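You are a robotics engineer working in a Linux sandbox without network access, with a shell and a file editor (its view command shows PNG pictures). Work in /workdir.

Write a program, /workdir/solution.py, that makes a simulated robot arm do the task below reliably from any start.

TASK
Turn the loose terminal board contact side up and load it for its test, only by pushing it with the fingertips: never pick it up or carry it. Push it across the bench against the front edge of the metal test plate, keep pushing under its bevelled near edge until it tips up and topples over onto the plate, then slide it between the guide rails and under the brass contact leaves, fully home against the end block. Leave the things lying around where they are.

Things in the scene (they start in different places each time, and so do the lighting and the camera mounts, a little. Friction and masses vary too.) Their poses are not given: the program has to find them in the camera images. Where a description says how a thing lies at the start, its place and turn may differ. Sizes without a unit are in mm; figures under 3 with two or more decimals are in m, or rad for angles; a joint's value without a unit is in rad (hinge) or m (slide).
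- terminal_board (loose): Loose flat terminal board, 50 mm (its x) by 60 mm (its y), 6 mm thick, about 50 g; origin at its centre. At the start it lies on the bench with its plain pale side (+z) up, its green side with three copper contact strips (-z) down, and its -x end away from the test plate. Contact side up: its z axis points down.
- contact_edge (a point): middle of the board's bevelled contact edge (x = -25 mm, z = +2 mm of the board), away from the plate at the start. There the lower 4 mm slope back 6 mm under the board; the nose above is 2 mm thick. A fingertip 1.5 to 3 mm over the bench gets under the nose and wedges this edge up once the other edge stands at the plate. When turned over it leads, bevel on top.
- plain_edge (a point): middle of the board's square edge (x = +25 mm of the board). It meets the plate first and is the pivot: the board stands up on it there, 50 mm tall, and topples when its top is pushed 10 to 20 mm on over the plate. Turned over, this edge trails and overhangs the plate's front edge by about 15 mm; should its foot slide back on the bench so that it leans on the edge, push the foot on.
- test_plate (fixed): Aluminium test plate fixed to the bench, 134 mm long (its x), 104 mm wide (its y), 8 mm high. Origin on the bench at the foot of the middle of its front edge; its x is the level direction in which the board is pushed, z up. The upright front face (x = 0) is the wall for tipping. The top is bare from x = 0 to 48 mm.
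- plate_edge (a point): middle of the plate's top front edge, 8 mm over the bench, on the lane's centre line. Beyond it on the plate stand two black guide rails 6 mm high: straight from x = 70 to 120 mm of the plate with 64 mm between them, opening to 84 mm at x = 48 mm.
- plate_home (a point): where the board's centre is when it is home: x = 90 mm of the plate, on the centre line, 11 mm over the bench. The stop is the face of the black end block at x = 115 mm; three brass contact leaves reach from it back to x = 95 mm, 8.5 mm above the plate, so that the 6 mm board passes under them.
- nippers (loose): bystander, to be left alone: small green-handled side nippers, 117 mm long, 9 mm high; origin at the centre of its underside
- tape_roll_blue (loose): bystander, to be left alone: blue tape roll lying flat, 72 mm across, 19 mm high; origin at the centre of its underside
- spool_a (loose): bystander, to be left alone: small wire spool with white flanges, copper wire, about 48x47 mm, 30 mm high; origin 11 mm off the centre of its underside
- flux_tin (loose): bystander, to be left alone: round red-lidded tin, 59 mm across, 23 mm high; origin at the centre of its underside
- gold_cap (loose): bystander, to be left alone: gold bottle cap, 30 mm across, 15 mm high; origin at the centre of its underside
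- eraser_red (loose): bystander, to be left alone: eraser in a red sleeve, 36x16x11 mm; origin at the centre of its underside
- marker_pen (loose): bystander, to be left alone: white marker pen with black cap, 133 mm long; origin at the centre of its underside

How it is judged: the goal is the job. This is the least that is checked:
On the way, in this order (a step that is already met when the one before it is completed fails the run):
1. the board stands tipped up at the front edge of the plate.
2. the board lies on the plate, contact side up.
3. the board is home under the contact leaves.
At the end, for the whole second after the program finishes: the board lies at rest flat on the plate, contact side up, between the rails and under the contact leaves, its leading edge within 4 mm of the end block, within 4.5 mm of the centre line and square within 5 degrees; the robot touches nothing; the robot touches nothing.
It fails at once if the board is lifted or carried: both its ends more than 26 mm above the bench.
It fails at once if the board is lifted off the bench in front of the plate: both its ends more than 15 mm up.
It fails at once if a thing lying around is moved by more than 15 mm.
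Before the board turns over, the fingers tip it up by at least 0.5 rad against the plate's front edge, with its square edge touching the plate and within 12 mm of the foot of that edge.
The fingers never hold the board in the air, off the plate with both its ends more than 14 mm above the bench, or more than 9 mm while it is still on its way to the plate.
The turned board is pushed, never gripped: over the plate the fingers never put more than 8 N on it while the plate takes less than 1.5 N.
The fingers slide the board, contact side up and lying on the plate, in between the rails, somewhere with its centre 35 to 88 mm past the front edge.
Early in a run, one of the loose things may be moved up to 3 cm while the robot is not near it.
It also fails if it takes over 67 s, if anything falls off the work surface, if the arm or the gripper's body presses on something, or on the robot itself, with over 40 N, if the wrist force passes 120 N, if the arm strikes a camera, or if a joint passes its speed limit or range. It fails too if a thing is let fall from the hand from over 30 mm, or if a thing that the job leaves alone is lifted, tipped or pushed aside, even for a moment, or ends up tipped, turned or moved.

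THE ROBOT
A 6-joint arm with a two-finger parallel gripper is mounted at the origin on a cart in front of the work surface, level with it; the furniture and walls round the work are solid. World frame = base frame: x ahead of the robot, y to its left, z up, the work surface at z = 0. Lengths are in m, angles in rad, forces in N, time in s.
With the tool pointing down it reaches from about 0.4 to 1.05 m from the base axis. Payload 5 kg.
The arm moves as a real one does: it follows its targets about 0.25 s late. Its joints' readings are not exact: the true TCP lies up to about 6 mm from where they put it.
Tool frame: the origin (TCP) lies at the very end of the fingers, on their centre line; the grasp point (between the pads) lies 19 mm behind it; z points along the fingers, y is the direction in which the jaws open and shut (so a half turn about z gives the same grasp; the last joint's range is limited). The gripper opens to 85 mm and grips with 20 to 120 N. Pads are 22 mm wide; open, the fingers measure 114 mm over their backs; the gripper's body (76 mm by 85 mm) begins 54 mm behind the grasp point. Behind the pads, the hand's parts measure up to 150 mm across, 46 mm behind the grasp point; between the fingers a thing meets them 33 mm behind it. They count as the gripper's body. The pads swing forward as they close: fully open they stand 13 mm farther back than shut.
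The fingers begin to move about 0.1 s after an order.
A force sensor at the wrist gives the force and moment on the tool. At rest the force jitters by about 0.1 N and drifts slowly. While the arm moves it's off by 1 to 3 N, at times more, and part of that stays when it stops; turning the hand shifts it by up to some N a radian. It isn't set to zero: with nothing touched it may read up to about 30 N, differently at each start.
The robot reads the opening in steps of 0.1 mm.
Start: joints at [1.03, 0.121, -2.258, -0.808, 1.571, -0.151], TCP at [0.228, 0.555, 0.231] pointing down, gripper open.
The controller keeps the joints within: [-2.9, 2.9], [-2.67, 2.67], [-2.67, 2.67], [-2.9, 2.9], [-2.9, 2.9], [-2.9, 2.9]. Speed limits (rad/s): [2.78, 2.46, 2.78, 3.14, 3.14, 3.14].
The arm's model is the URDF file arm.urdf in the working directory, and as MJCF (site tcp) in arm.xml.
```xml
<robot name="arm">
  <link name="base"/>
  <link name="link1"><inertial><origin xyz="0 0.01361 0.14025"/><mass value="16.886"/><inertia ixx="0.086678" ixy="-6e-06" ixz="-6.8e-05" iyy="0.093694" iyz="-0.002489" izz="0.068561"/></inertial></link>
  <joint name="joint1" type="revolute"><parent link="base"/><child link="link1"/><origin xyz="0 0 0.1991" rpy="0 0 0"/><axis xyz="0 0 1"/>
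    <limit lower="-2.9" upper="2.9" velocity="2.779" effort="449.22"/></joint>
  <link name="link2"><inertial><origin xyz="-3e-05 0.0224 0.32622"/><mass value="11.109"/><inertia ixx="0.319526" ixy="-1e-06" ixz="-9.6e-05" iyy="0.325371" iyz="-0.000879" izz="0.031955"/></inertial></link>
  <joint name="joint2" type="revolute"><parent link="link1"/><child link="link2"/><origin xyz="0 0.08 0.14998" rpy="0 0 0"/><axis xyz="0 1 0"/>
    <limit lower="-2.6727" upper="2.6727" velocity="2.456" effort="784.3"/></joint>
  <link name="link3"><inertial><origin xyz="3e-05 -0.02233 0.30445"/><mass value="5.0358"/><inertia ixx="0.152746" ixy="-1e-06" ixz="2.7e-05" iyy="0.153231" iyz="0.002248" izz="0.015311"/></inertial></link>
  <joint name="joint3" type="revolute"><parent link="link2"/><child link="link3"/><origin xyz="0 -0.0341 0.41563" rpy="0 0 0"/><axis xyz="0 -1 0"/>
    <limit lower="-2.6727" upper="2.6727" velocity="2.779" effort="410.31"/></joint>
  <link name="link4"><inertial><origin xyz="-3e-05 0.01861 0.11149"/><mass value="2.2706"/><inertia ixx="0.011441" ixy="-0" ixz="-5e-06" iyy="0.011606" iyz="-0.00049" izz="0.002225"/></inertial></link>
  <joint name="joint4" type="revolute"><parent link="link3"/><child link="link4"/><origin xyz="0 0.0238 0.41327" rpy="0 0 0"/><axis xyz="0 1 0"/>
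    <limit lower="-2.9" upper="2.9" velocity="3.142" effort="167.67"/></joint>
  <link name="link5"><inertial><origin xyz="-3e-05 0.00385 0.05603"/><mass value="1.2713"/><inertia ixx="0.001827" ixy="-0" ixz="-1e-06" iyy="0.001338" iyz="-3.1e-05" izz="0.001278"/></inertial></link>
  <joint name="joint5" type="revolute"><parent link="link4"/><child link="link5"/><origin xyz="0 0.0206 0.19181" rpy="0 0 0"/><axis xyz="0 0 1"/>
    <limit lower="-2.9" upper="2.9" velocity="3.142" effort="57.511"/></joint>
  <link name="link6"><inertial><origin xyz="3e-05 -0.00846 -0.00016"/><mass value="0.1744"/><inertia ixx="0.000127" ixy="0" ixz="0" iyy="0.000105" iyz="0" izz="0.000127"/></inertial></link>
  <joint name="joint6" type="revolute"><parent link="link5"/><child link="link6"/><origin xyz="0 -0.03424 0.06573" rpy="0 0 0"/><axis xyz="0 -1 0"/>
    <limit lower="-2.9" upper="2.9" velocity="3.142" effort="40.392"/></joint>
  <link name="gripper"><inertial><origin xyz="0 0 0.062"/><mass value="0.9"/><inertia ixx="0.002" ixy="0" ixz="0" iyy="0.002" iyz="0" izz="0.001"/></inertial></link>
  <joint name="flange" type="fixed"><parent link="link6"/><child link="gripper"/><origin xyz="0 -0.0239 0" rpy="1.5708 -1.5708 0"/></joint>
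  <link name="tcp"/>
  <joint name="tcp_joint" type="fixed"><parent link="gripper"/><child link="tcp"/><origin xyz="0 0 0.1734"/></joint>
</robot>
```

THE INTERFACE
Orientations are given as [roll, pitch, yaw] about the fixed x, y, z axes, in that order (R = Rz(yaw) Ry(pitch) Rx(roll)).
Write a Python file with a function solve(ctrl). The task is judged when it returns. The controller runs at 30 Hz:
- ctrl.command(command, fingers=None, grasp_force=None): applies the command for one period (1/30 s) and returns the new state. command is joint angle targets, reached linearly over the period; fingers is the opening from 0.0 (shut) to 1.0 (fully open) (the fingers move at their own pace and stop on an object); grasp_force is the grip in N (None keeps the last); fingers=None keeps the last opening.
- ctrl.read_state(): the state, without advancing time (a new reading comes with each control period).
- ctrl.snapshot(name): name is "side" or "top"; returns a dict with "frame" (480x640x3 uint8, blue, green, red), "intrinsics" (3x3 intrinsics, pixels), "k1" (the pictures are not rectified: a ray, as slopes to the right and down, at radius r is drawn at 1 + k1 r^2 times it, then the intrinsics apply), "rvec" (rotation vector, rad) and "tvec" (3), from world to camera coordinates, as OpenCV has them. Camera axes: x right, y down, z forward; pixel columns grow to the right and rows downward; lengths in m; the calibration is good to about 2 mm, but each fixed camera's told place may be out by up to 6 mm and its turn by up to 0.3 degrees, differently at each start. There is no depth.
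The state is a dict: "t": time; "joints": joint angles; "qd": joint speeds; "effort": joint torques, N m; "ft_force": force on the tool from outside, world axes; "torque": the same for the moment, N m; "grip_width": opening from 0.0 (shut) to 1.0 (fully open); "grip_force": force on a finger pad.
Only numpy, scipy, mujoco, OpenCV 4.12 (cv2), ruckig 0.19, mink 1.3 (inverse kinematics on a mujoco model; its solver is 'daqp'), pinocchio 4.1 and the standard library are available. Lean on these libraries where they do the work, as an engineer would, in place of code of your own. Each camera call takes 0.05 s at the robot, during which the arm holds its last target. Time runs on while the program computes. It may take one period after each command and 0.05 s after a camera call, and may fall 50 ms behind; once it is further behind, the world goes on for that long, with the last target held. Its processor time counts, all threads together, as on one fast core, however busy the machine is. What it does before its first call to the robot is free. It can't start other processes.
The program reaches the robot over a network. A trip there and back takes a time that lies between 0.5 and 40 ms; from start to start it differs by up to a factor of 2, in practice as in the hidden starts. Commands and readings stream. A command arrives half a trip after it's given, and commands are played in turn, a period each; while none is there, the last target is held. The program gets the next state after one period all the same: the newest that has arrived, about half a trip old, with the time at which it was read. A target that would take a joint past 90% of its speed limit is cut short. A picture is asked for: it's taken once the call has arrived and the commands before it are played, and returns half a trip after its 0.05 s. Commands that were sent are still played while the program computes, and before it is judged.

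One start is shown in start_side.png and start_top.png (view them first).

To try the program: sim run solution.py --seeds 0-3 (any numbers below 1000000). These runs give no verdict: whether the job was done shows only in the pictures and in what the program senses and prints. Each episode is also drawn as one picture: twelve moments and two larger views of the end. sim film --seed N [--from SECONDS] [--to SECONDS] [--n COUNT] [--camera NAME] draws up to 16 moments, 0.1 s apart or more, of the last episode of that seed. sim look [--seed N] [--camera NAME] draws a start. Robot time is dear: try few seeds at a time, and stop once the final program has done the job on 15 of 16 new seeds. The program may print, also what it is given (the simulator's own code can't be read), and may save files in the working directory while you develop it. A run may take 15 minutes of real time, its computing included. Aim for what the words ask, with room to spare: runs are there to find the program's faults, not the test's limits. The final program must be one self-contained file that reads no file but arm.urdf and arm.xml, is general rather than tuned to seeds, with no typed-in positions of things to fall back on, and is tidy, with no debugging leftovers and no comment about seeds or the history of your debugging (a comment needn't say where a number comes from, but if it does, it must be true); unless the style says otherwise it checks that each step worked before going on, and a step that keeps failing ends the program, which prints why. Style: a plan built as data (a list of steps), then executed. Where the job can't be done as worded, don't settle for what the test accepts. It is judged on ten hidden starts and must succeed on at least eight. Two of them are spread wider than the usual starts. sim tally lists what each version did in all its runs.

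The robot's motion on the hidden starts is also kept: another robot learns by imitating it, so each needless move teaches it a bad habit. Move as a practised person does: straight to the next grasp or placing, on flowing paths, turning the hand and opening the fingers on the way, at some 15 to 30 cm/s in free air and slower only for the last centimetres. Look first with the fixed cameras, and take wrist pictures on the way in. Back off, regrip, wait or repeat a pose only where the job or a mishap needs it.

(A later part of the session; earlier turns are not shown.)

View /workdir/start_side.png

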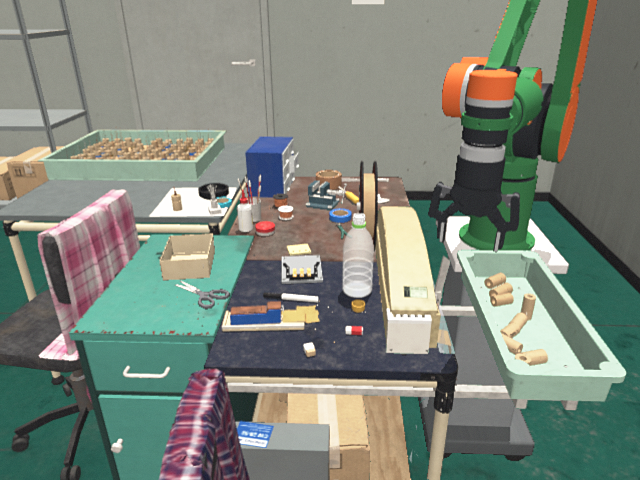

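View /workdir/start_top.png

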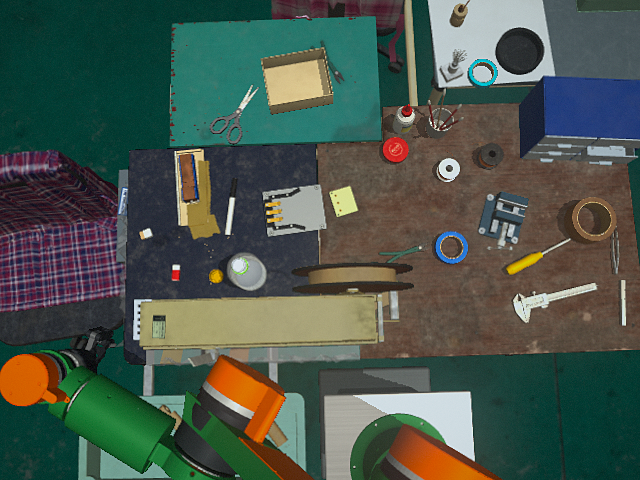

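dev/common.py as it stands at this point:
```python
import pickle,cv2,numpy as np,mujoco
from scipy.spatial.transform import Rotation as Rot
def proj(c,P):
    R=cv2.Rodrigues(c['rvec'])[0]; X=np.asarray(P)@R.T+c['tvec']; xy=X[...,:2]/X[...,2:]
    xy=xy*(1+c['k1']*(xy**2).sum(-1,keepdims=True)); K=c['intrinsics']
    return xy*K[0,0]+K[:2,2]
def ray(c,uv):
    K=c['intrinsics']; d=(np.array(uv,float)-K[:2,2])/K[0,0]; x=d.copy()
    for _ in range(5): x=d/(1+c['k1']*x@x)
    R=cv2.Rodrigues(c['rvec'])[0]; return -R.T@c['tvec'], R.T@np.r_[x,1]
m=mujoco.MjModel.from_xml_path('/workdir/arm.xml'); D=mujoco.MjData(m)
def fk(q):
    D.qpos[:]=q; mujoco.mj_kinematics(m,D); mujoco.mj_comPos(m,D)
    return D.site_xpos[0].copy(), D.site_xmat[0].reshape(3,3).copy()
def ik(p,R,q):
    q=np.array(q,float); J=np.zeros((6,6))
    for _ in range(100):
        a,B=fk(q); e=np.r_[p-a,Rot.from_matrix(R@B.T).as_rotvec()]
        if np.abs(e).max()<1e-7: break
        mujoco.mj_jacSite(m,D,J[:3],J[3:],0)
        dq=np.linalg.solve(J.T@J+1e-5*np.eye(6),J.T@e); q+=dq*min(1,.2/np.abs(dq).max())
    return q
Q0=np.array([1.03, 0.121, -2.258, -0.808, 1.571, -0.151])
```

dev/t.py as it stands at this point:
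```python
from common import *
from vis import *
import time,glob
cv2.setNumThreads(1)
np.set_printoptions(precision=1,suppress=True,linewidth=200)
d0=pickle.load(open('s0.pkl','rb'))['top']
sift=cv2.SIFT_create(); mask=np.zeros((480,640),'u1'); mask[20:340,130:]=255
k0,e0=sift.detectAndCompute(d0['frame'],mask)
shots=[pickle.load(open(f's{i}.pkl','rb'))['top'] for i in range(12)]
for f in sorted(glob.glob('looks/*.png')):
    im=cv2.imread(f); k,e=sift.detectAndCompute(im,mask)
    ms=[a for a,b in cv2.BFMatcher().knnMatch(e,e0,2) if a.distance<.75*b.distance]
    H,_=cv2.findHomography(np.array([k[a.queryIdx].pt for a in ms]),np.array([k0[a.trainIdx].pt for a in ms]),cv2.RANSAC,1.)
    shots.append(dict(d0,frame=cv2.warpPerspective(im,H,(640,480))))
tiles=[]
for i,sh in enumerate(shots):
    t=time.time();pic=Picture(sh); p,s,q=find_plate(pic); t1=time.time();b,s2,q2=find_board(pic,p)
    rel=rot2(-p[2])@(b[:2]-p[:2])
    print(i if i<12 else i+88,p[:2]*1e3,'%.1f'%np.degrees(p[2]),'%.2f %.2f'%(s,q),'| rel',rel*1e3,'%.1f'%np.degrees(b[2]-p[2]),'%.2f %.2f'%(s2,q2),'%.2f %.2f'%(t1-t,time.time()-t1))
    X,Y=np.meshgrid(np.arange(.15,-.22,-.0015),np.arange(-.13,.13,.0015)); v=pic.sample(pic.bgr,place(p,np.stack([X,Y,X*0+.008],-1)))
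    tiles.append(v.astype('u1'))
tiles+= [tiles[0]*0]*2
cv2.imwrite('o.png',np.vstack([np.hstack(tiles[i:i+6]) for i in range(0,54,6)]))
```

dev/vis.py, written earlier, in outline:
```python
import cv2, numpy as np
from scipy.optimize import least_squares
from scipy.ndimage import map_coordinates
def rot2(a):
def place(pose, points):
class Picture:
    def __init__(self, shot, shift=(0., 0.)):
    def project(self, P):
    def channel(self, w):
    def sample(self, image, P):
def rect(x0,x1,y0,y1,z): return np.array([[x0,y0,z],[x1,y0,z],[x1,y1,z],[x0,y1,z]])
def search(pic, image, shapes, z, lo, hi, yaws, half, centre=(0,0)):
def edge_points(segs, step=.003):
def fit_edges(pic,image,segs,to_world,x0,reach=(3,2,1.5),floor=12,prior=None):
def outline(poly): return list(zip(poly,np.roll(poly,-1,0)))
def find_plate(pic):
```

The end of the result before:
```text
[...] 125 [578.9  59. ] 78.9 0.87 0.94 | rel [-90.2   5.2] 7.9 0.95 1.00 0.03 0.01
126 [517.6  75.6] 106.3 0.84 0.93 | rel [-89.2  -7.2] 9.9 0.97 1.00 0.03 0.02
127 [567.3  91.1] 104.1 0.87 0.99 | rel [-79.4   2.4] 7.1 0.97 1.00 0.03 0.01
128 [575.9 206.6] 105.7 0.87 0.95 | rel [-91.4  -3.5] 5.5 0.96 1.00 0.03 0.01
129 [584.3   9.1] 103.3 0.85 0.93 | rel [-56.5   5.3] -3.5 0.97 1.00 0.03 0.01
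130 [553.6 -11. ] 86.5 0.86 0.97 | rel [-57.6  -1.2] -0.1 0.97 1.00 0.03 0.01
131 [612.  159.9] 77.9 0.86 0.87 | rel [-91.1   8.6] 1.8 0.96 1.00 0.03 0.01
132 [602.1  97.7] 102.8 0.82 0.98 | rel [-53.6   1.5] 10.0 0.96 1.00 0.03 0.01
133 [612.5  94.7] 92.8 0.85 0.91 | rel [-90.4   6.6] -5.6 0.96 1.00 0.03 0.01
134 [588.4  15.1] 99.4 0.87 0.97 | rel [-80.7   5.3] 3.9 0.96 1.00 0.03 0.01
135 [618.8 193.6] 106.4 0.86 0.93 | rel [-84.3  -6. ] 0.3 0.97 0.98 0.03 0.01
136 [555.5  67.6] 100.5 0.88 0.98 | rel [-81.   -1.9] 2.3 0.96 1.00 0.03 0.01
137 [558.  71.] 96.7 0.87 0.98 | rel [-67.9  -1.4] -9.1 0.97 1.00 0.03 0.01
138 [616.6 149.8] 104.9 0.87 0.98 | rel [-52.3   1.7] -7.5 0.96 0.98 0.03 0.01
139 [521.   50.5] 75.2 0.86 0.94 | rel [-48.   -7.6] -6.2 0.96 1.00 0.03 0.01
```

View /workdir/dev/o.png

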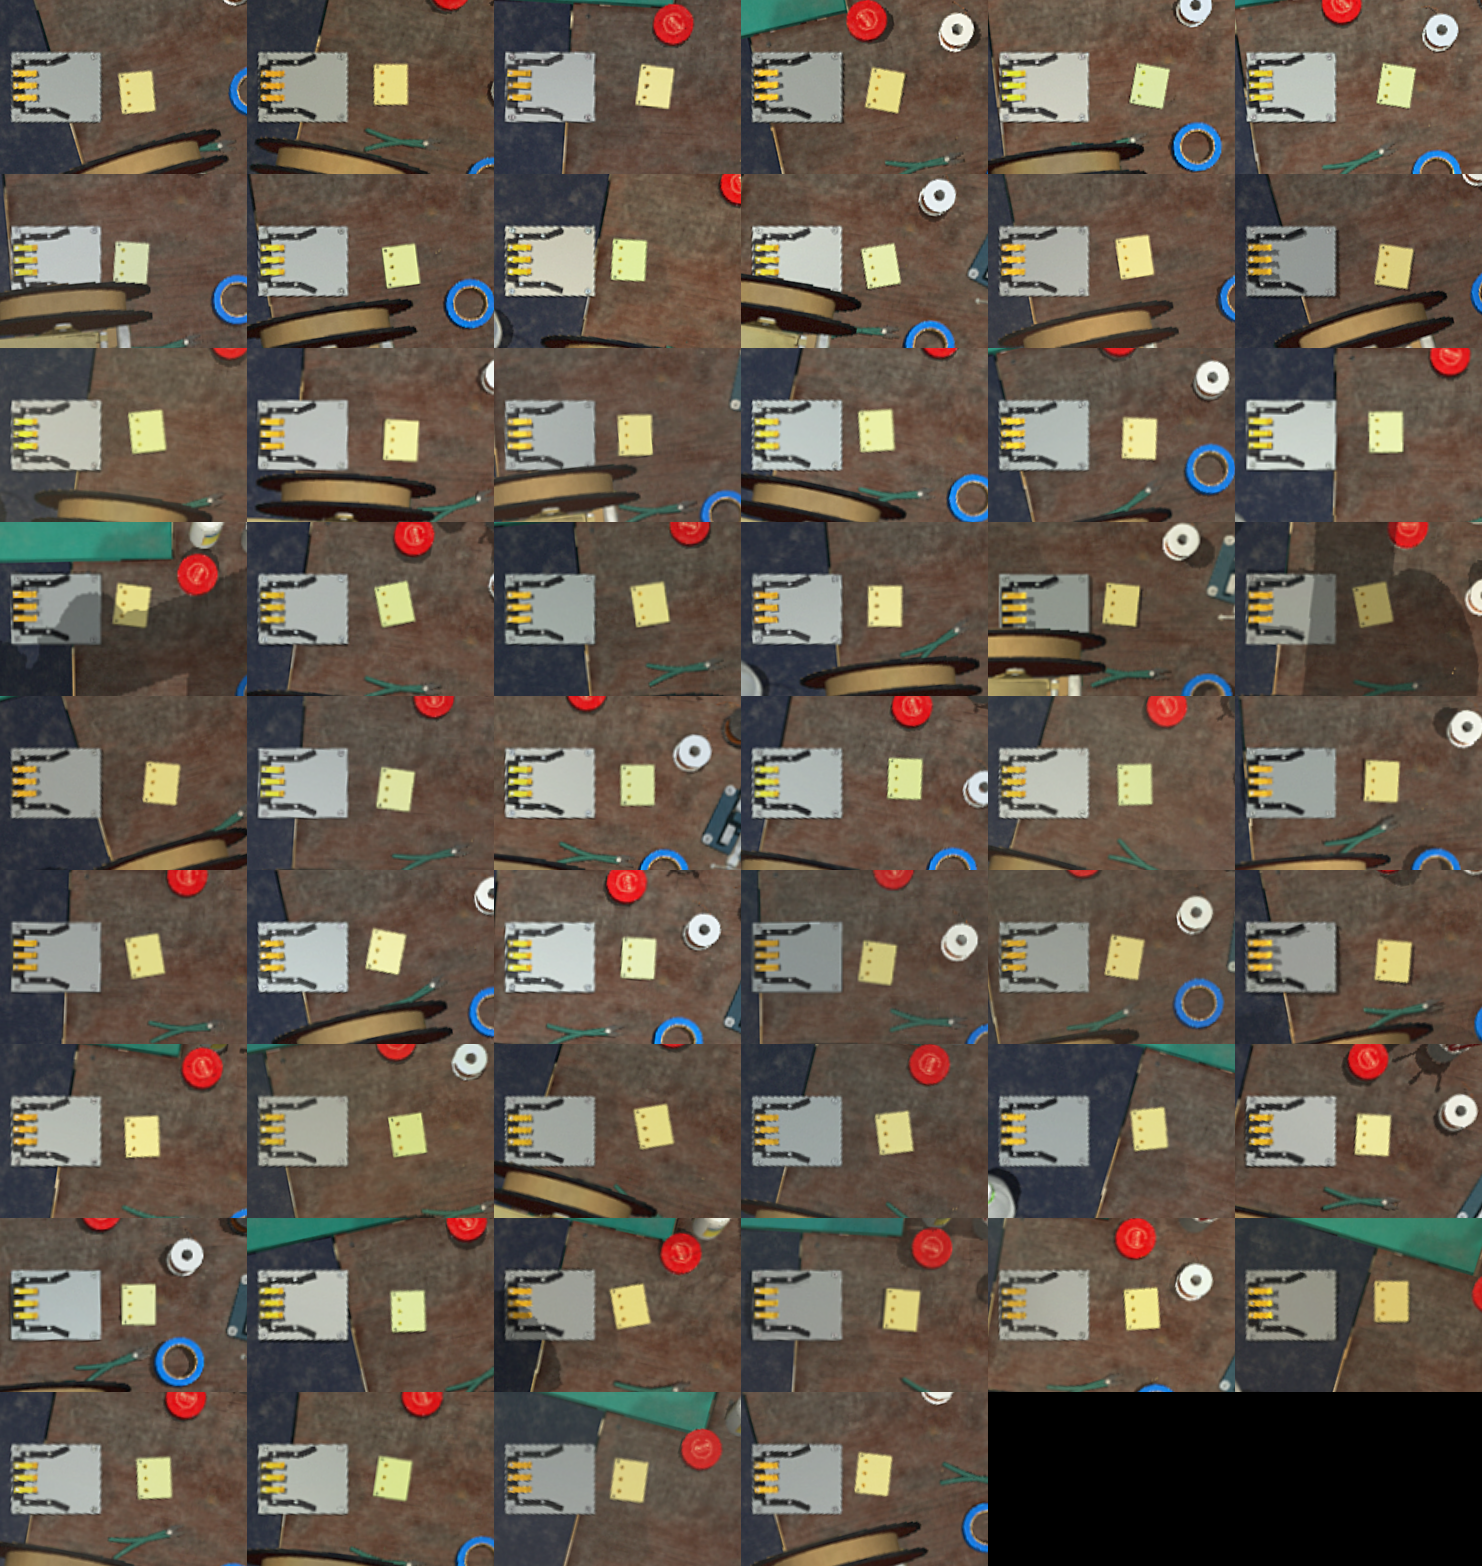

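```bash
cd /workdir/dev; cat >> common.py <<'E'
def hand(heading,lean,tilt=0.):
    """tool x along -heading or +heading; lean rolls the hand outward (to the right of the heading)"""
    base=np.array([[1,0,0],[0,-1,0],[0,0,-1.]])
    return (Rot.from_euler('z',heading)*Rot.from_euler('y',-tilt)*Rot.from_euler('x',lean)).as_matrix()@base
def clearance(q):
    fk(q); j4=D.xpos[4].copy(); w=D.xpos[5].copy(); ax=D.xmat[4].reshape(3,3); 
    a=j4+ax[:,1]*.0206
    def dbox(P): return np.linalg.norm(np.maximum(0,np.maximum([.365,-.035,0]-P,P-[.412,.22,.252])),axis=1).min()
    s=np.linspace(0,1,40)[:,None]
    return min(dbox(a+s*ax[:,2]*.2575)-.044, dbox(a+(s*.2-.18)*ax[:,1])-.056)
E
cat > t.py <<'E'
from common import *
np.set_printoptions(precision=2,suppress=True,linewidth=200)
print(hand(np.pi/2,.5))
for x in (.44,.46,.48,.5,.53,.56,.6,.64,.68):
    row=[]
    for y in (-.12,0,.1,.25):
      for h in (68,90,112):
        for b in range(10,55):
            q=ik(np.array([x,y,0.]),hand(np.radians(h),np.radians(b)),[0,.7,-2.2,-1.2,1.57,-1.6])
            if clearance(q)>.015: break
        row.append(b)
    print(x,row,q)
E
python3 t.py
```

```text
[[ 0.    0.88 -0.48]
 [ 1.   -0.    0.  ]
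 [ 0.   -0.48 -0.88]]
0.44 [25, 38, 49, 43, 41, 47, 45, 41, 45, 48, 41, 38] [ 0.35  0.58 -2.03 -0.37  1.55 -1.6 ]
0.46 [27, 35, 45, 39, 37, 42, 41, 37, 40, 44, 37, 35] [ 0.34  0.59 -2.03 -0.43  1.54 -1.61]
0.48 [27, 32, 42, 35, 34, 39, 37, 34, 37, 40, 34, 33] [ 0.33  0.6  -2.01 -0.47  1.54 -1.62]
0.5 [27, 30, 40, 32, 31, 35, 34, 31, 33, 37, 31, 30] [ 0.32  0.62 -2.01 -0.53  1.54 -1.63]
0.53 [26, 29, 37, 28, 28, 33, 30, 27, 30, 35, 29, 28] [ 0.3   0.65 -1.96 -0.55  1.53 -1.64]
0.56 [25, 26, 33, 28, 27, 31, 29, 26, 28, 32, 27, 26] [ 0.29  0.68 -1.91 -0.57  1.53 -1.66]
0.6 [21, 22, 27, 24, 24, 26, 25, 23, 25, 27, 23, 23] [ 0.27  0.72 -1.85 -0.6   1.53 -1.67]
0.64 [16, 17, 21, 20, 19, 21, 20, 18, 20, 21, 18, 18] [ 0.25  0.77 -1.81 -0.7   1.53 -1.69]
0.68 [11, 11, 13, 14, 14, 15, 14, 13, 14, 14, 13, 13] [ 0.24  0.81 -1.77 -0.79  1.54 -1.71]
```

```bash
cd /workdir/dev; cat > exp1.py <<'E'
import sys; sys.path.insert(0,'/workdir/dev')
from common import *
from vis import *
from scipy.spatial.transform import Slerp
TIP=np.array([.011,.008,0])
def solve(ctrl):
    top=ctrl.snapshot('top'); side=ctrl.snapshot('side'); pics=[top,side]; pst=[]
    plate,_,_=find_plate(Picture(top)); board,_,_=find_board(Picture(top),plate)
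    st=ctrl.read_state(); q=st['joints'].copy(); log=[]
    R=hand(plate[2],np.radians(32),np.radians(2))
    def tip(q):
        p,r=fk(q); p=p+r@TIP; return np.r_[rot2(-plate[2])@(p[:2]-plate[:2]),p[2]]
    def cmd(t,tag=''):
        nonlocal q,st
        q=t; st=ctrl.command(q,fingers=0.,grasp_force=60); log.append((st['t'],tip(q),tip(st['joints']),np.r_[rot2(-plate[2])@st['ft_force'][:2],st['ft_force'][2]],tag))
    def at(p,tag=''): cmd(ik(place(plate,p)-R@TIP,R,q),tag)
    def snap(): pics.append(ctrl.snapshot('side')); pst.append(ctrl.read_state())
    rel=rot2(-plate[2])@(board[:2]-plate[:2])
    p=np.array([rel[0]-.045,rel[1]-.002,.010])
    p0,R0=fk(q); p3=place(plate,p)-R@TIP
    C=np.array([p0,[.55,.55,.30],p3+[.03,.1,.2],p3]); sl=Slerp([0,1],Rot.from_matrix([R0,R]))
    n=105
    for i in range(1,n+1):
        s=i/n; s=s**3*(10-15*s+6*s*s); b=np.array([(1-s)**3,3*s*(1-s)**2,3*s*s*(1-s),s**3])
        cmd(ik(b@C,sl(min(1,s*1.15)).as_matrix(),q))
    for i in range(15): at(p,'w')
    f0=log[-1][3]
    for i in range(150):
        p[2]-=.006/30; at(p,'down')
        if log[-1][3][2]-f0[2]>4: break
    z0=log[-1][2][2]; p[2]=z0+.0018
    for i in range(20): at(p,'up')
    snap(); pics.append(ctrl.snapshot('top')); pst.append(None)
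    while p[0]<-.066: p[0]+=.025/30; at(p,'push')
    f0=np.mean([l[3] for l in log[-8:]],0)
    for i in range(200):
        p[0]+=.006/30; at(p,'wall')
        if f0[0]-log[-1][3][0]>5: break
    for i in range(20): at(p,'hold')
    snap()
    for i in range(60):
        p[0]+=.002/30; at(p,'more')
        if f0[0]-log[-1][3][0]>35: break
    snap()
    for i in range(20): p[0]-=.01/30; at(p,'back')
    for i in range(10): at(p,'hold')
    snap()
    pickle.dump((log,pics,pst,plate,board),open('/workdir/dev/exp.pkl','wb'))
E
cat > show.py <<'E'
from common import *
import sys
l,o,pst,plate,board=pickle.load(open('exp.pkl','rb'))
im=[]
for x in o[1:]:
    u,v=proj(x,np.r_[plate[:2],0.02]).astype(int)
    im.append(cv2.resize(x['frame'][v-50:v+30,u-50:u+50],None,fx=5,fy=5,interpolation=cv2.INTER_CUBIC))
while len(im)%3: im.append(im[0]*0)
cv2.imwrite('o.png',np.vstack([np.hstack(im[i:i+3]) for i in range(0,len(im),3)]))
np.set_printoptions(precision=2,suppress=True,linewidth=200)
f0=[x[3] for x in l if x[4]=='w'][-1]
for x in l[100::int(sys.argv[1])]: print('%.2f'%x[0],x[4],x[1]*1e3,x[2]*1e3,(x[3]-f0).round(1))
E
cd ..; sim run dev/exp1.py --seeds 1; cd dev; python3 show.py 2
```

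View /workdir/dev/o.png

```text
seed 1: ran (16.14 s)
  peaks (forces smoothed over 0.04 s; joint_speed as a share of its limit): {'wrist_N': 37.15, 'joint_speed': 0.33}
seed 1 drawn, picture: /workdir/pics/film_15_1.png
1 run
3.48  [-110.15   -6.41   10.31] [-105.63   -8.95   18.59] [-0.3 -0.3 -0.5]
3.55  [-110.27   -6.34   10.04] [-107.07   -8.2    15.9 ] [ 0.1  0.1 -0.9]
3.62  [-110.29   -6.33   10.  ] [-108.15   -7.76   14.03] [-0.4 -0.3 -0.8]
3.68 w [-110.29   -6.33   10.  ] [-108.91   -7.48   12.79] [-0.3  0.3 -0.8]
3.75 w [-110.29   -6.33   10.  ] [-109.42   -7.3    12.02] [-0.2 -0.6 -0.3]
3.82 w [-110.29   -6.33   10.  ] [-109.74   -7.17   11.56] [-0.1 -0.2 -0.4]
3.88 w [-110.29   -6.33   10.  ] [-109.94   -7.08   11.26] [-0.1  0.1 -0.3]
3.95 w [-110.29   -6.33   10.  ] [-110.08   -6.97   11.02] [-0.1  0.4 -0.5]
4.02 w [-110.29   -6.33   10.  ] [-110.15   -6.85   10.79] [ 0.1  0.2 -0.2]
4.08 w [-110.29   -6.33   10.  ] [-110.2    -6.72   10.58] [ 0.   0.2 -0. ]
4.15 down [-110.29   -6.33    9.8 ] [-110.22   -6.6    10.39] [-0.1  0.  -0.1]
4.22 down [-110.29   -6.33    9.4 ] [-110.24   -6.51   10.24] [-0.2  0.2 -0.1]
4.28 down [-110.29   -6.33    9.  ] [-110.27   -6.48   10.12] [ 0.1  0.1 -0.3]
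4.35 down [-110.29   -6.33    8.6 ] [-110.29   -6.49    9.95] [0.  0.2 0.1]
4.42 down [-110.29   -6.33    8.2 ] [-110.31   -6.48    9.67] [-0.1  0.2  0.1]
4.48 down [-110.29   -6.33    7.8 ] [-110.3    -6.43    9.29] [-0.   0.3 -0. ]
4.55 down [-110.29   -6.33    7.4 ] [-110.29   -6.37    8.86] [-0.2 -0.2  0.1]
4.62 down [-110.29   -6.33    7.  ] [-110.27   -6.31    8.41] [-0.2  0.1  0. ]
4.68 down [-110.29   -6.33    6.6 ] [-110.26   -6.28    7.98] [-0.3  0.1 -0.2]
4.75 down [-110.29   -6.33    6.2 ] [-110.27   -6.27    7.59] [-0.1  0.1  0.1]
4.82 down [-110.29   -6.33    5.8 ] [-110.27   -6.27    7.21] [ 0.   0.2 -0. ]
4.88 down [-110.29   -6.33    5.4 ] [-110.27   -6.26    6.83] [-0.3  0.2  0.1]
4.95 down [-110.29   -6.33    5.  ] [-110.27   -6.26    6.44] [-0.5  0.4  0.1]
5.02 down [-110.29   -6.33    4.6 ] [-110.26   -6.25    6.05] [-0.5  0.4  0.4]
5.08 down [-110.29   -6.33    4.2 ] [-110.26   -6.24    5.64] [0.  0.4 0.2]
5.15 down [-110.29   -6.33    3.8 ] [-110.25   -6.21    5.23] [-0.3  0.1  0.5]
5.22 down [-110.29   -6.33    3.4 ] [-110.24   -6.19    4.82] [0.  0.  0.3]
5.28 down [-110.29   -6.33    3.  ] [-110.23   -6.17    4.4 ] [-0.2  0.3  0.1]
5.35 down [-110.29   -6.33    2.6 ] [-110.23   -6.16    4.  ] [-0.4  0.3  0.3]
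5.42 down [-110.29   -6.33    2.2 ] [-110.22   -6.14    3.59] [-0.3  0.1  0. ]
5.48 down [-110.29   -6.33    1.8 ] [-110.21   -6.12    3.18] [-0.1  0.2  0.3]
5.55 down [-110.29   -6.33    1.4 ] [-110.21   -6.09    2.77] [-0.4 -0.1  0.5]
5.62 down [-110.29   -6.33    1.  ] [-110.2    -6.07    2.36] [0.1 0.3 0.3]
5.68 down [-110.29   -6.33    0.6 ] [-110.19   -6.06    1.95] [-0.1  0.2  0. ]
5.75 down [-110.29   -6.33    0.2 ] [-110.18   -6.03    1.54] [0.3 0.1 0.2]
5.82 down [-110.29   -6.33   -0.2 ] [-110.17   -6.01    1.13] [-0.3  0.5  0.1]
5.88 down [-110.29   -6.33   -0.6 ] [-110.17   -5.98    0.72] [-0.2  0.4  0.2]
5.95 down [-110.29   -6.33   -1.  ] [-110.16   -5.96    0.3 ] [-0.1  0.6  0.1]
6.02 down [-110.29   -6.33   -1.4 ] [-110.15   -5.93   -0.11] [0.  0.4 0.2]
6.08 down [-110.29   -6.33   -1.8 ] [-110.14   -5.9    -0.52] [-0.5  0.   0.4]
6.15 down [-110.29   -6.33   -2.2 ] [-110.13   -5.87   -0.94] [-0.1  0.2  0.1]
6.22 down [-110.29   -6.33   -2.6 ] [-110.12   -5.84   -1.35] [0.1 0.4 0.5]
6.28 down [-110.29   -6.33   -3.  ] [-110.11   -5.82   -1.76] [-0.2  0.4 -0. ]
6.35 down [-110.29   -6.33   -3.4 ] [-110.15   -5.93   -2.11] [-0.2  0.7 -0.1]
6.42 down [-110.29   -6.33   -3.8 ] [-110.21   -6.11   -2.42] [-0.   0.4  0.3]
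6.48 down [-110.29   -6.33   -4.2 ] [-110.26   -6.25   -2.75] [-0.2  0.4 -0. ]
6.55 down [-110.29   -6.33   -4.6 ] [-110.28   -6.3    -3.12] [0.6 1.1 3.3]
6.62 up [-110.29   -6.33   -1.49] [-110.31   -6.39   -3.45] [1.5 2.5 9.3]
6.68 up [-110.29   -6.33   -1.49] [-110.34   -6.49   -3.68] [ 2.5  4.1 15.2]
6.75 up [-110.29   -6.33   -1.49] [-110.34   -6.51   -3.66] [ 2.8  4.5 14.2]
6.82 up [-110.29   -6.33   -1.49] [-110.31   -6.41   -3.47] [1.6 2.7 8.9]
6.88 up [-110.29   -6.33   -1.49] [-110.29   -6.34   -3.11] [0.6 1.3 2.7]
6.95 up [-110.29   -6.33   -1.49] [-110.3    -6.36   -2.74] [0.1 0.4 0.2]
7.02 up [-110.29   -6.33   -1.49] [-110.31   -6.4    -2.4 ] [-0.2 -0.1  0.2]
7.08 up [-110.29   -6.33   -1.49] [-110.33   -6.46   -2.08] [-0.2 -0.   0.4]
7.15 up [-110.29   -6.33   -1.49] [-110.35   -6.53   -1.82] [0.1 0.  0.2]
7.22 up [-110.29   -6.33   -1.49] [-110.38   -6.58   -1.64] [-0.1  0.   0.1]
7.40 push [-109.46   -6.33   -1.49] [-110.38   -6.6    -1.47] [-0.4  0.1  0.1]
7.47 push [-107.79   -6.33   -1.49] [-110.37   -6.58   -1.46] [-0.4  0.1  0.3]
7.53 push [-106.12   -6.33   -1.49] [-110.38   -6.6    -1.41] [-0.3  0.2 -0.1]
7.60 push [-104.46   -6.33   -1.49] [-110.25   -6.69   -1.3 ] [-0.4  0.2  0. ]
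7.67 push [-102.79   -6.33   -1.49] [-109.59   -6.91   -1.13] [-1.4  0.4  0.1]
7.73 push [-101.12   -6.33   -1.49] [-108.08   -6.98   -1.1 ] [-0.8  0.4  1. ]
7.80 push [-99.46  -6.33  -1.49] [-106.19   -6.81   -1.18] [-0.5  0.6  1.1]
7.87 push [-97.79  -6.33  -1.49] [-104.28   -6.58   -1.3 ] [-0.2  0.5 -0. ]
7.93 push [-96.12  -6.33  -1.49] [-102.42   -6.41   -1.39] [-0.9  0.3  0.5]
8.00 push [-94.46  -6.33  -1.49] [-100.66   -6.37   -1.43] [-0.2  0.3  0.6]
8.07 push [-92.79  -6.33  -1.49] [-98.98  -6.4   -1.43] [0.6 0.6 0.1]
8.13 push [-91.12  -6.33  -1.49] [-97.33  -6.42  -1.44] [-0.3 -0.2  0.2]
8.20 push [-89.46  -6.33  -1.49] [-95.67  -6.42  -1.45] [ 0.4 -0.2 -0.2]
8.27 push [-87.79  -6.33  -1.49] [-94.01  -6.4   -1.46] [-0.4  0.5  0.1]
8.33 push [-86.12  -6.33  -1.49] [-92.34  -6.38  -1.47] [-0.7  0.5  0.3]
8.40 push [-84.46  -6.33  -1.49] [-90.67  -6.35  -1.48] [-0.7 -0.2  0.6]
8.47 push [-82.79  -6.33  -1.49] [-89.    -6.35  -1.48] [-0.5  0.1 -0.2]
8.53 push [-81.12  -6.33  -1.49] [-87.33  -6.36  -1.48] [-0.3  0.5  0.1]
8.60 push [-79.46  -6.33  -1.49] [-85.66  -6.36  -1.48] [ 0.3  0.4 -0.2]
8.67 push [-77.79  -6.33  -1.49] [-83.99  -6.35  -1.48] [-0.1  0.6 -0.1]
8.73 push [-76.12  -6.33  -1.49] [-82.32  -6.35  -1.49] [-0.7 -0.1 -0.2]
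8.80 push [-74.46  -6.33  -1.49] [-80.65  -6.35  -1.49] [-0.6  0.1  0. ]
8.87 push [-72.79  -6.33  -1.49] [-78.98  -6.35  -1.49] [-0.8  0.6  0.3]
8.93 push [-71.12  -6.33  -1.49] [-77.32  -6.34  -1.49] [-0.2  0.8 -0.4]
9.00 push [-69.46  -6.33  -1.49] [-75.65  -6.35  -1.49] [-0.6  0.4 -0.2]
9.07 push [-67.79  -6.33  -1.49] [-73.98  -6.35  -1.49] [-0.5  0.   0. ]
9.13 push [-66.12  -6.33  -1.49] [-72.32  -6.34  -1.49] [-0.5  0.4  0.5]
9.20 wall [-65.09  -6.33  -1.49] [-70.65  -6.35  -1.49] [-0.5 -0.3  0.8]
9.27 wall [-64.69  -6.33  -1.49] [-68.99  -6.34  -1.49] [-0.1  0.1  0. ]
9.33 wall [-64.29  -6.33  -1.49] [-67.52  -6.34  -1.49] [-0.3  0.3  0.4]
9.40 wall [-63.89  -6.33  -1.49] [-66.39  -6.33  -1.48] [-0.1  0.3 -0.3]
9.47 wall [-63.49  -6.33  -1.49] [-65.56  -6.34  -1.47] [-0.1  0.2  0. ]
9.53 wall [-63.09  -6.33  -1.49] [-64.95  -6.35  -1.48] [-0.3  0.3  0.1]
9.60 wall [-62.69  -6.33  -1.49] [-64.46  -6.35  -1.49] [-0.1  0.1  0.4]
9.67 wall [-62.29  -6.33  -1.49] [-64.    -6.34  -1.5 ] [-0.6 -0.1  0.3]
9.73 wall [-61.89  -6.33  -1.49] [-63.55  -6.33  -1.51] [-0.4 -0.1  0.5]
9.80 wall [-61.49  -6.33  -1.49] [-63.11  -6.33  -1.51] [-0.6  0.3  0.9]
9.87 wall [-61.09  -6.33  -1.49] [-62.67  -6.33  -1.51] [-0.6  0.1  0.4]
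9.93 wall [-60.69  -6.33  -1.49] [-62.24  -6.33  -1.5 ] [-0.3  0.1  0.1]
10.00 wall [-60.29  -6.33  -1.49] [-61.82  -6.33  -1.49] [-0.4  0.1  0. ]
10.07 wall [-59.89  -6.33  -1.49] [-61.41  -6.34  -1.49] [-0.5 -0.   0.1]
10.13 wall [-59.49  -6.33  -1.49] [-61.    -6.33  -1.49] [-0.6  0.1  0.3]
10.20 wall [-59.09  -6.33  -1.49] [-60.59  -6.34  -1.49] [-0.5 -0.1  0.6]
10.27 wall [-58.69  -6.33  -1.49] [-60.18  -6.33  -1.49] [-0.8 -0.2  0.4]
10.33 wall [-58.29  -6.33  -1.49] [-59.78  -6.33  -1.5 ] [-0.8 -0.1  0.1]
10.40 wall [-57.89  -6.33  -1.49] [-59.38  -6.33  -1.49] [-0.6 -0.1  0.1]
10.47 wall [-57.49  -6.33  -1.49] [-58.98  -6.33  -1.5 ] [-0.7 -0.   0.3]
10.53 wall [-57.09  -6.33  -1.49] [-58.59  -6.33  -1.49] [-0.9  0.   0.1]
10.60 wall [-56.69  -6.33  -1.49] [-58.19  -6.33  -1.49] [-0.8 -0.3  0.2]
10.67 wall [-56.29  -6.33  -1.49] [-57.79  -6.33  -1.49] [-0.6  0.2  0.3]
10.73 wall [-55.89  -6.33  -1.49] [-57.39  -6.33  -1.49] [-0.7  0.2  0.2]
10.80 wall [-55.49  -6.33  -1.49] [-56.98  -6.33  -1.49] [-0.3  0.3  0.2]
10.87 wall [-55.09  -6.33  -1.49] [-56.58  -6.33  -1.49] [-0.5  0.4  0.4]
10.93 wall [-54.69  -6.33  -1.49] [-56.18  -6.34  -1.49] [-0.6 -0.1  0.5]
11.00 wall [-54.29  -6.33  -1.49] [-55.83  -6.34  -1.48] [-2.6  0.1  0.4]
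11.07 wall [-53.89  -6.33  -1.49] [-55.58  -6.35  -1.46] [-4.6  0.3  0.3]
11.13 hold [-53.69  -6.33  -1.49] [-55.37  -6.37  -1.43] [-7.2  0.2  0. ]
11.20 hold [-53.69  -6.33  -1.49] [-55.19  -6.39  -1.41] [-10.2   0.4   0.2]
11.27 hold [-53.69  -6.33  -1.49] [-55.06  -6.41  -1.37] [-12.7   0.7  -0. ]
11.33 hold [-53.69  -6.33  -1.49] [-54.99  -6.43  -1.34] [-13.8   1.    0.2]
11.40 hold [-53.69  -6.33  -1.49] [-54.96  -6.43  -1.33] [-14.6   1.    0.1]
11.47 hold [-53.69  -6.33  -1.49] [-54.94  -6.43  -1.32] [-15.    1.    0.1]
11.53 hold [-53.69  -6.33  -1.49] [-54.94  -6.43  -1.32] [-15.3   1.    0.2]
11.60 hold [-53.69  -6.33  -1.49] [-54.93  -6.43  -1.32] [-15.3   1.1   0.2]
11.67 hold [-53.69  -6.33  -1.49] [-54.93  -6.44  -1.32] [-15.5   1.1   0. ]
11.73 hold [-53.69  -6.33  -1.49] [-54.92  -6.43  -1.32] [-15.5   1.1   0.1]
11.86 more [-53.62  -6.33  -1.49] [-54.92  -6.43  -1.32] [-15.5   1.1   0.2]
11.93 more [-53.49  -6.33  -1.49] [-54.92  -6.43  -1.32] [-15.6   1.1   0.2]
11.99 more [-53.36  -6.33  -1.49] [-54.91  -6.44  -1.32] [-16.1   1.    0.3]
12.06 more [-53.22  -6.33  -1.49] [-54.89  -6.43  -1.32] [-16.2   1.1   0.3]
12.12 more [-53.09  -6.33  -1.49] [-54.87  -6.43  -1.31] [-16.8   0.9   0.1]
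12.19 more [-52.96  -6.33  -1.49] [-54.84  -6.44  -1.3 ] [-17.4   1.2   0.3]
12.26 more [-52.82  -6.33  -1.49] [-54.81  -6.44  -1.29] [-18.    1.2   0.3]
12.32 more [-52.69  -6.33  -1.49] [-54.78  -6.44  -1.27] [-19.    1.1   0.3]
12.39 more [-52.56  -6.33  -1.49] [-54.75  -6.45  -1.26] [-19.9   1.2   0.3]
12.46 more [-52.42  -6.33  -1.49] [-54.71  -6.45  -1.25] [-20.6   1.5   0.5]
12.53 more [-52.29  -6.33  -1.49] [-54.67  -6.45  -1.23] [-21.2   1.6   0.6]
12.59 more [-52.16  -6.33  -1.49] [-54.63  -6.46  -1.22] [-21.8   1.4   0.6]
12.66 more [-52.02  -6.33  -1.49] [-54.59  -6.45  -1.21] [-22.8   1.7   0.7]
12.72 more [-51.89  -6.33  -1.49] [-54.56  -6.46  -1.19] [-23.7   1.7   0.7]
12.79 more [-51.76  -6.33  -1.49] [-54.52  -6.46  -1.18] [-24.3   1.8   0.8]
12.86 more [-51.62  -6.33  -1.49] [-54.49  -6.47  -1.17] [-25.2   1.8   0.7]
12.93 more [-51.49  -6.33  -1.49] [-54.45  -6.47  -1.16] [-26.1   1.7   0.9]
12.99 more [-51.36  -6.33  -1.49] [-54.42  -6.47  -1.14] [-26.9   1.7   0.9]
13.06 more [-51.22  -6.33  -1.49] [-54.39  -6.48  -1.13] [-27.7   2.1   0.9]
13.12 more [-51.09  -6.33  -1.49] [-54.36  -6.48  -1.12] [-28.4   1.8   1. ]
13.19 more [-50.96  -6.33  -1.49] [-54.33  -6.49  -1.1 ] [-29.3   2.1   0.8]
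13.26 more [-50.82  -6.33  -1.49] [-54.3   -6.48  -1.09] [-30.1   2.    0.8]
13.32 more [-50.69  -6.33  -1.49] [-54.27  -6.49  -1.08] [-30.9   2.    0.8]
13.39 more [-50.56  -6.33  -1.49] [-54.23  -6.49  -1.07] [-31.7   2.2   0.9]
13.46 more [-50.42  -6.33  -1.49] [-54.2   -6.49  -1.05] [-32.7   2.1   1.1]
13.53 more [-50.29  -6.33  -1.49] [-54.17  -6.5   -1.03] [-33.5   2.2   0.9]
13.59 more [-50.16  -6.33  -1.49] [-54.14  -6.5   -1.02] [-34.5   2.3   1.2]
13.66 more [-50.02  -6.33  -1.49] [-54.11  -6.5   -1.01] [-35.2   2.3   1.2]
13.72 more [-49.89  -6.33  -1.49] [-54.08  -6.51  -1.  ] [-36.    2.4   1.1]
13.85 back [-50.56  -6.33  -1.49] [-54.02  -6.52  -0.97] [-37.4   2.4   1. ]
13.92 back [-51.22  -6.33  -1.49] [-54.01  -6.51  -0.96] [-37.3   2.5   1.2]
13.98 back [-51.89  -6.33  -1.49] [-54.02  -6.52  -0.96] [-37.1   2.5   1.3]
14.05 back [-52.56  -6.33  -1.49] [-54.04  -6.51  -0.96] [-36.6   2.3   1.1]
14.12 back [-53.22  -6.33  -1.49] [-54.09  -6.5   -0.96] [-35.4   2.1   0.9]
14.18 back [-53.89  -6.33  -1.49] [-54.24  -6.48  -0.96] [-31.3   1.4   1.2]
14.25 back [-54.56  -6.33  -1.49] [-54.46  -6.44  -0.96] [-25.6   1.2   1. ]
14.32 back [-55.22  -6.33  -1.49] [-54.63  -6.41  -0.97] [-21.3   1.1   0.4]
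14.38 back [-55.89  -6.33  -1.49] [-54.79  -6.39  -0.98] [-17.5   0.9   0.4]
14.45 back [-56.56  -6.33  -1.49] [-54.96  -6.38  -0.98] [-13.3   0.9  -0. ]
14.52 hold [-56.56  -6.33  -1.49] [-55.15  -6.35  -0.99] [-9.7  0.5 -0.1]
14.58 hold [-56.56  -6.33  -1.49] [-55.35  -6.33  -0.99] [-6.6  0.3 -0.3]
14.65 hold [-56.56  -6.33  -1.49] [-55.51  -6.31  -0.99] [-5.1  0.  -0.1]
14.72 hold [-56.56  -6.33  -1.49] [-55.61  -6.29  -1.  ] [-3.8 -0.  -0.1]
14.78 hold [-56.56  -6.33  -1.49] [-55.68  -6.29  -1.  ] [-3.2 -0.2 -0.1]
```

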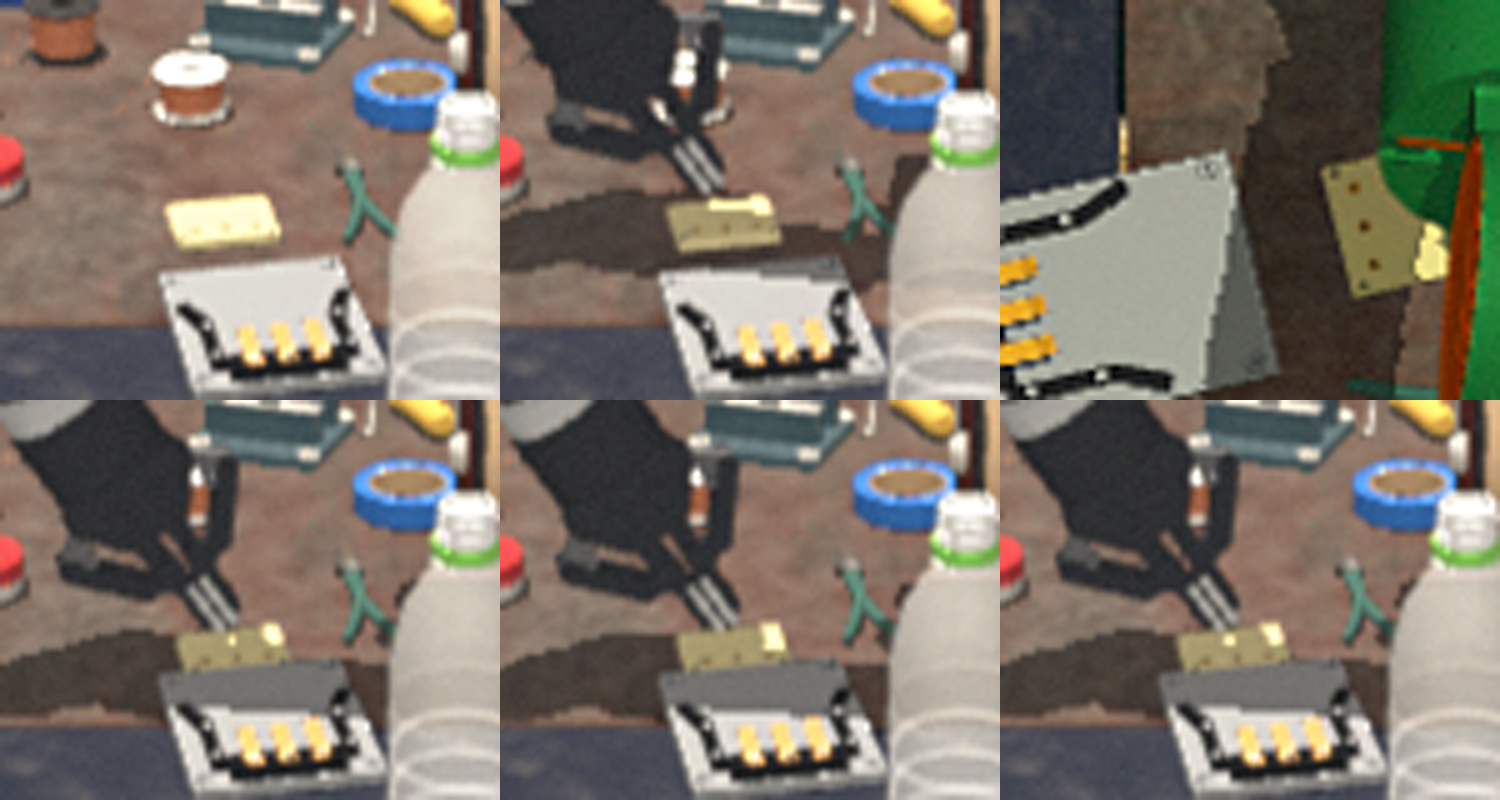

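```bash
cd /workdir/dev; cp exp.pkl exp1.pkl; cat > t.py <<'E'
from common import *
from vis import *
np.set_printoptions(precision=1,suppress=True,linewidth=200)
def chroma(pic):
    return 600*pic.channel((-1,2,-1))/(pic.channel((1,1,1))+30)
def sil(pic,pose,box):
    uv=pic.project(place(pose,box)); h=cv2.convexHull(uv.astype('f4'),returnPoints=False,clockwise=True)[:,0]
    return [(a,b) for a,b in outline(box[h]) if np.linalg.norm(a-b)>.02]
BOX=np.vstack([BOARD,rect(-.019,.025,-.03,.03,0)])
PB=np.vstack([PLATE,PLATE*[1,1,0]])
for i in range(12):
    d=pickle.load(open(f's{i}.pkl','rb')); top=Picture(d['top']); p,_,_=find_plate(top); b,_,_=find_board(top,p)
    s=Picture(d['side']); im=s.channel((1,0,0))
    sc,p2=search(s,im,[(PLATE,1.)]+[(r,0.) for r in RAILS]+[(HEAD,.2)],.008,p[:2]-[.02,.04],p[:2]+[.02,.15],[p[2]],.084,np.array([.067,0])) if 0 else search(s,im,[(PLATE,1.)]+[(r,0.) for r in RAILS]+[(HEAD,.2)],.008,place(p,[.067,0,0])[:2]-.04,place(p,[.067,0,0])[:2]+.04,[p[2]],.084,np.array([.067,0]))
    p3,q=fit_edges(s,im,sil(s,p2,PB),lambda x,P:place(np.r_[x,p[2]],P),p2[:2])
    s.shift=s.project(np.r_[p3,.008])-s.project(np.r_[p[:2],.008])
    out=''
    for im in (chroma(s),s.channel((-1,1.3,0))):
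        sc2,b2=search(s,im,[(rect(-.031,.031,-.03,.03,0),1.)],.003,b[:2]-.04,b[:2]+.04,b[2]+np.radians(np.arange(-20,21,5)),.05)
        b3,q2=fit_edges(s,im,sil(s,b2,BOX),place,b2)
        out+=' | %.2f %.2f %s %.1f'%(sc2,q2,(b3-b)[:2]*1e3,np.degrees(b3[2]-b[2]))
    print(i,'%.2f %.2f'%(sc,q),(p2[:2]-p[:2])*1e3,(p3-p[:2])*1e3,out)
l,o,pst,plate,board=pickle.load(open('exp1.pkl','rb'))
ims=[]
for k in (1,2,4,5,6):
    s=Picture(o[k]); im=chroma(s); b=board
    sc2,b2=search(s,im,[(rect(-.031,.031,-.03,.03,0),1.)],.003,b[:2]-.06,b[:2]+.06,b[2]+np.radians(np.arange(-20,21,5)),.05)
    b3,q2=fit_edges(s,im,sil(s,b2,BOX),place,b2); print(sc2,q2,rot2(-plate[2])@(b3-plate)[:2]*1e3,np.degrees(b3[2]-plate[2]))
    u,v=proj(o[k],np.r_[plate[:2],0.02]).astype(int)
    ims.append(cv2.resize(np.clip(im[v-40:v+30,u-40:u+40]*1.5+100,0,255).astype('u1'),None,fx=4,fy=4,interpolation=0))
cv2.imwrite('o.png',np.hstack(ims))
E
python3 t.py
```

View /workdir/dev/o.png

```text
0 0.82 0.49 [-6. 18.] [-7.3 17.9]  | 0.91 0.69 [ 2.7 -2.7] 2.0 | 0.94 0.97 [ 2.4 -3.4] 1.2
1 0.68 0.86 [  4. -10.] [  2.5 -10.4]  | 0.92 0.73 [-0.7  1.5] -1.6 | 0.95 0.98 [ 0.2 -2.5] 0.3
2 0.83 0.87 [ 0. -4.] [ 0.7 -8.5]  | 0.87 0.76 [ 0.1 -1.9] 2.5 | 0.94 1.00 [-0.  -4.2] -0.1
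3 0.80 0.64 [ 2. 20.] [-0.2 16.9]  | 0.88 0.66 [2.1 2.5] 4.6 | 0.94 1.00 [2.8 1.5] 1.2
4 0.82 0.73 [2. 2.] [3.5 1.2]  | 0.84 0.89 [ 0.4 -2.6] 2.8 | 0.89 1.00 [-0.4 -5. ] 0.2
5 0.83 0.48 [10.  8.] [11.8  8.4]  | 0.92 0.94 [-2.1 -0.2] 1.2 | 0.94 1.00 [-2.6 -4.3] 0.5
6 0.50 0.81 [-2.  8.] [-1.9  5.1]  | 0.64 0.92 [ 0.2 -2.9] 0.3 | 0.83 1.00 [-0.5 -4.4] -0.3
7 0.75 0.68 [0. 0.] [ 1.2 -0.5]  | 0.90 0.81 [-0.1 -1.5] 1.0 | 0.94 0.95 [-1.3 -5.5] -2.8
8 0.85 0.84 [ -2. -12.] [ -1.4 -15.7]  | 0.92 0.79 [-0.6 -0.2] -1.9 | 0.94 0.90 [ 0.1 -2.5] -0.1
9 0.62 0.48 [-2. 22.] [-4.1 24. ]  | 0.90 0.98 [ 2.3 -2. ] -1.6 | 0.93 1.00 [ 3.3 -5.2] 0.1
10 0.78 0.51 [ 2. 12.] [ 1.2 11.1]  | 0.94 0.98 [ 0.7 -1.5] 0.1 | 0.95 1.00 [ 0.4 -3.5] -0.4
11 0.75 0.72 [20.  0.] [21.4 -4.9]  | 0.92 0.77 [-2.1  2.6] 0.8 | 0.94 0.98 [-2.1  1. ] 0.2
0.9129859209060669 0.6935483870967742 [-79.4  -4.4] -0.7565331118812876
0.9125497341156006 0.6935483870967742 [-72.4  -4.9] -0.13219142268808787
0.8226015567779541 0.5645161290322581 [-37.5  -4.9] -2.076144874755783
0.829037606716156 0.532258064516129 [-40.6  -4.5] -2.3012572082392664
0.8268164396286011 0.5967741935483871 [-38.6  -5. ] -1.2883083315292752
```

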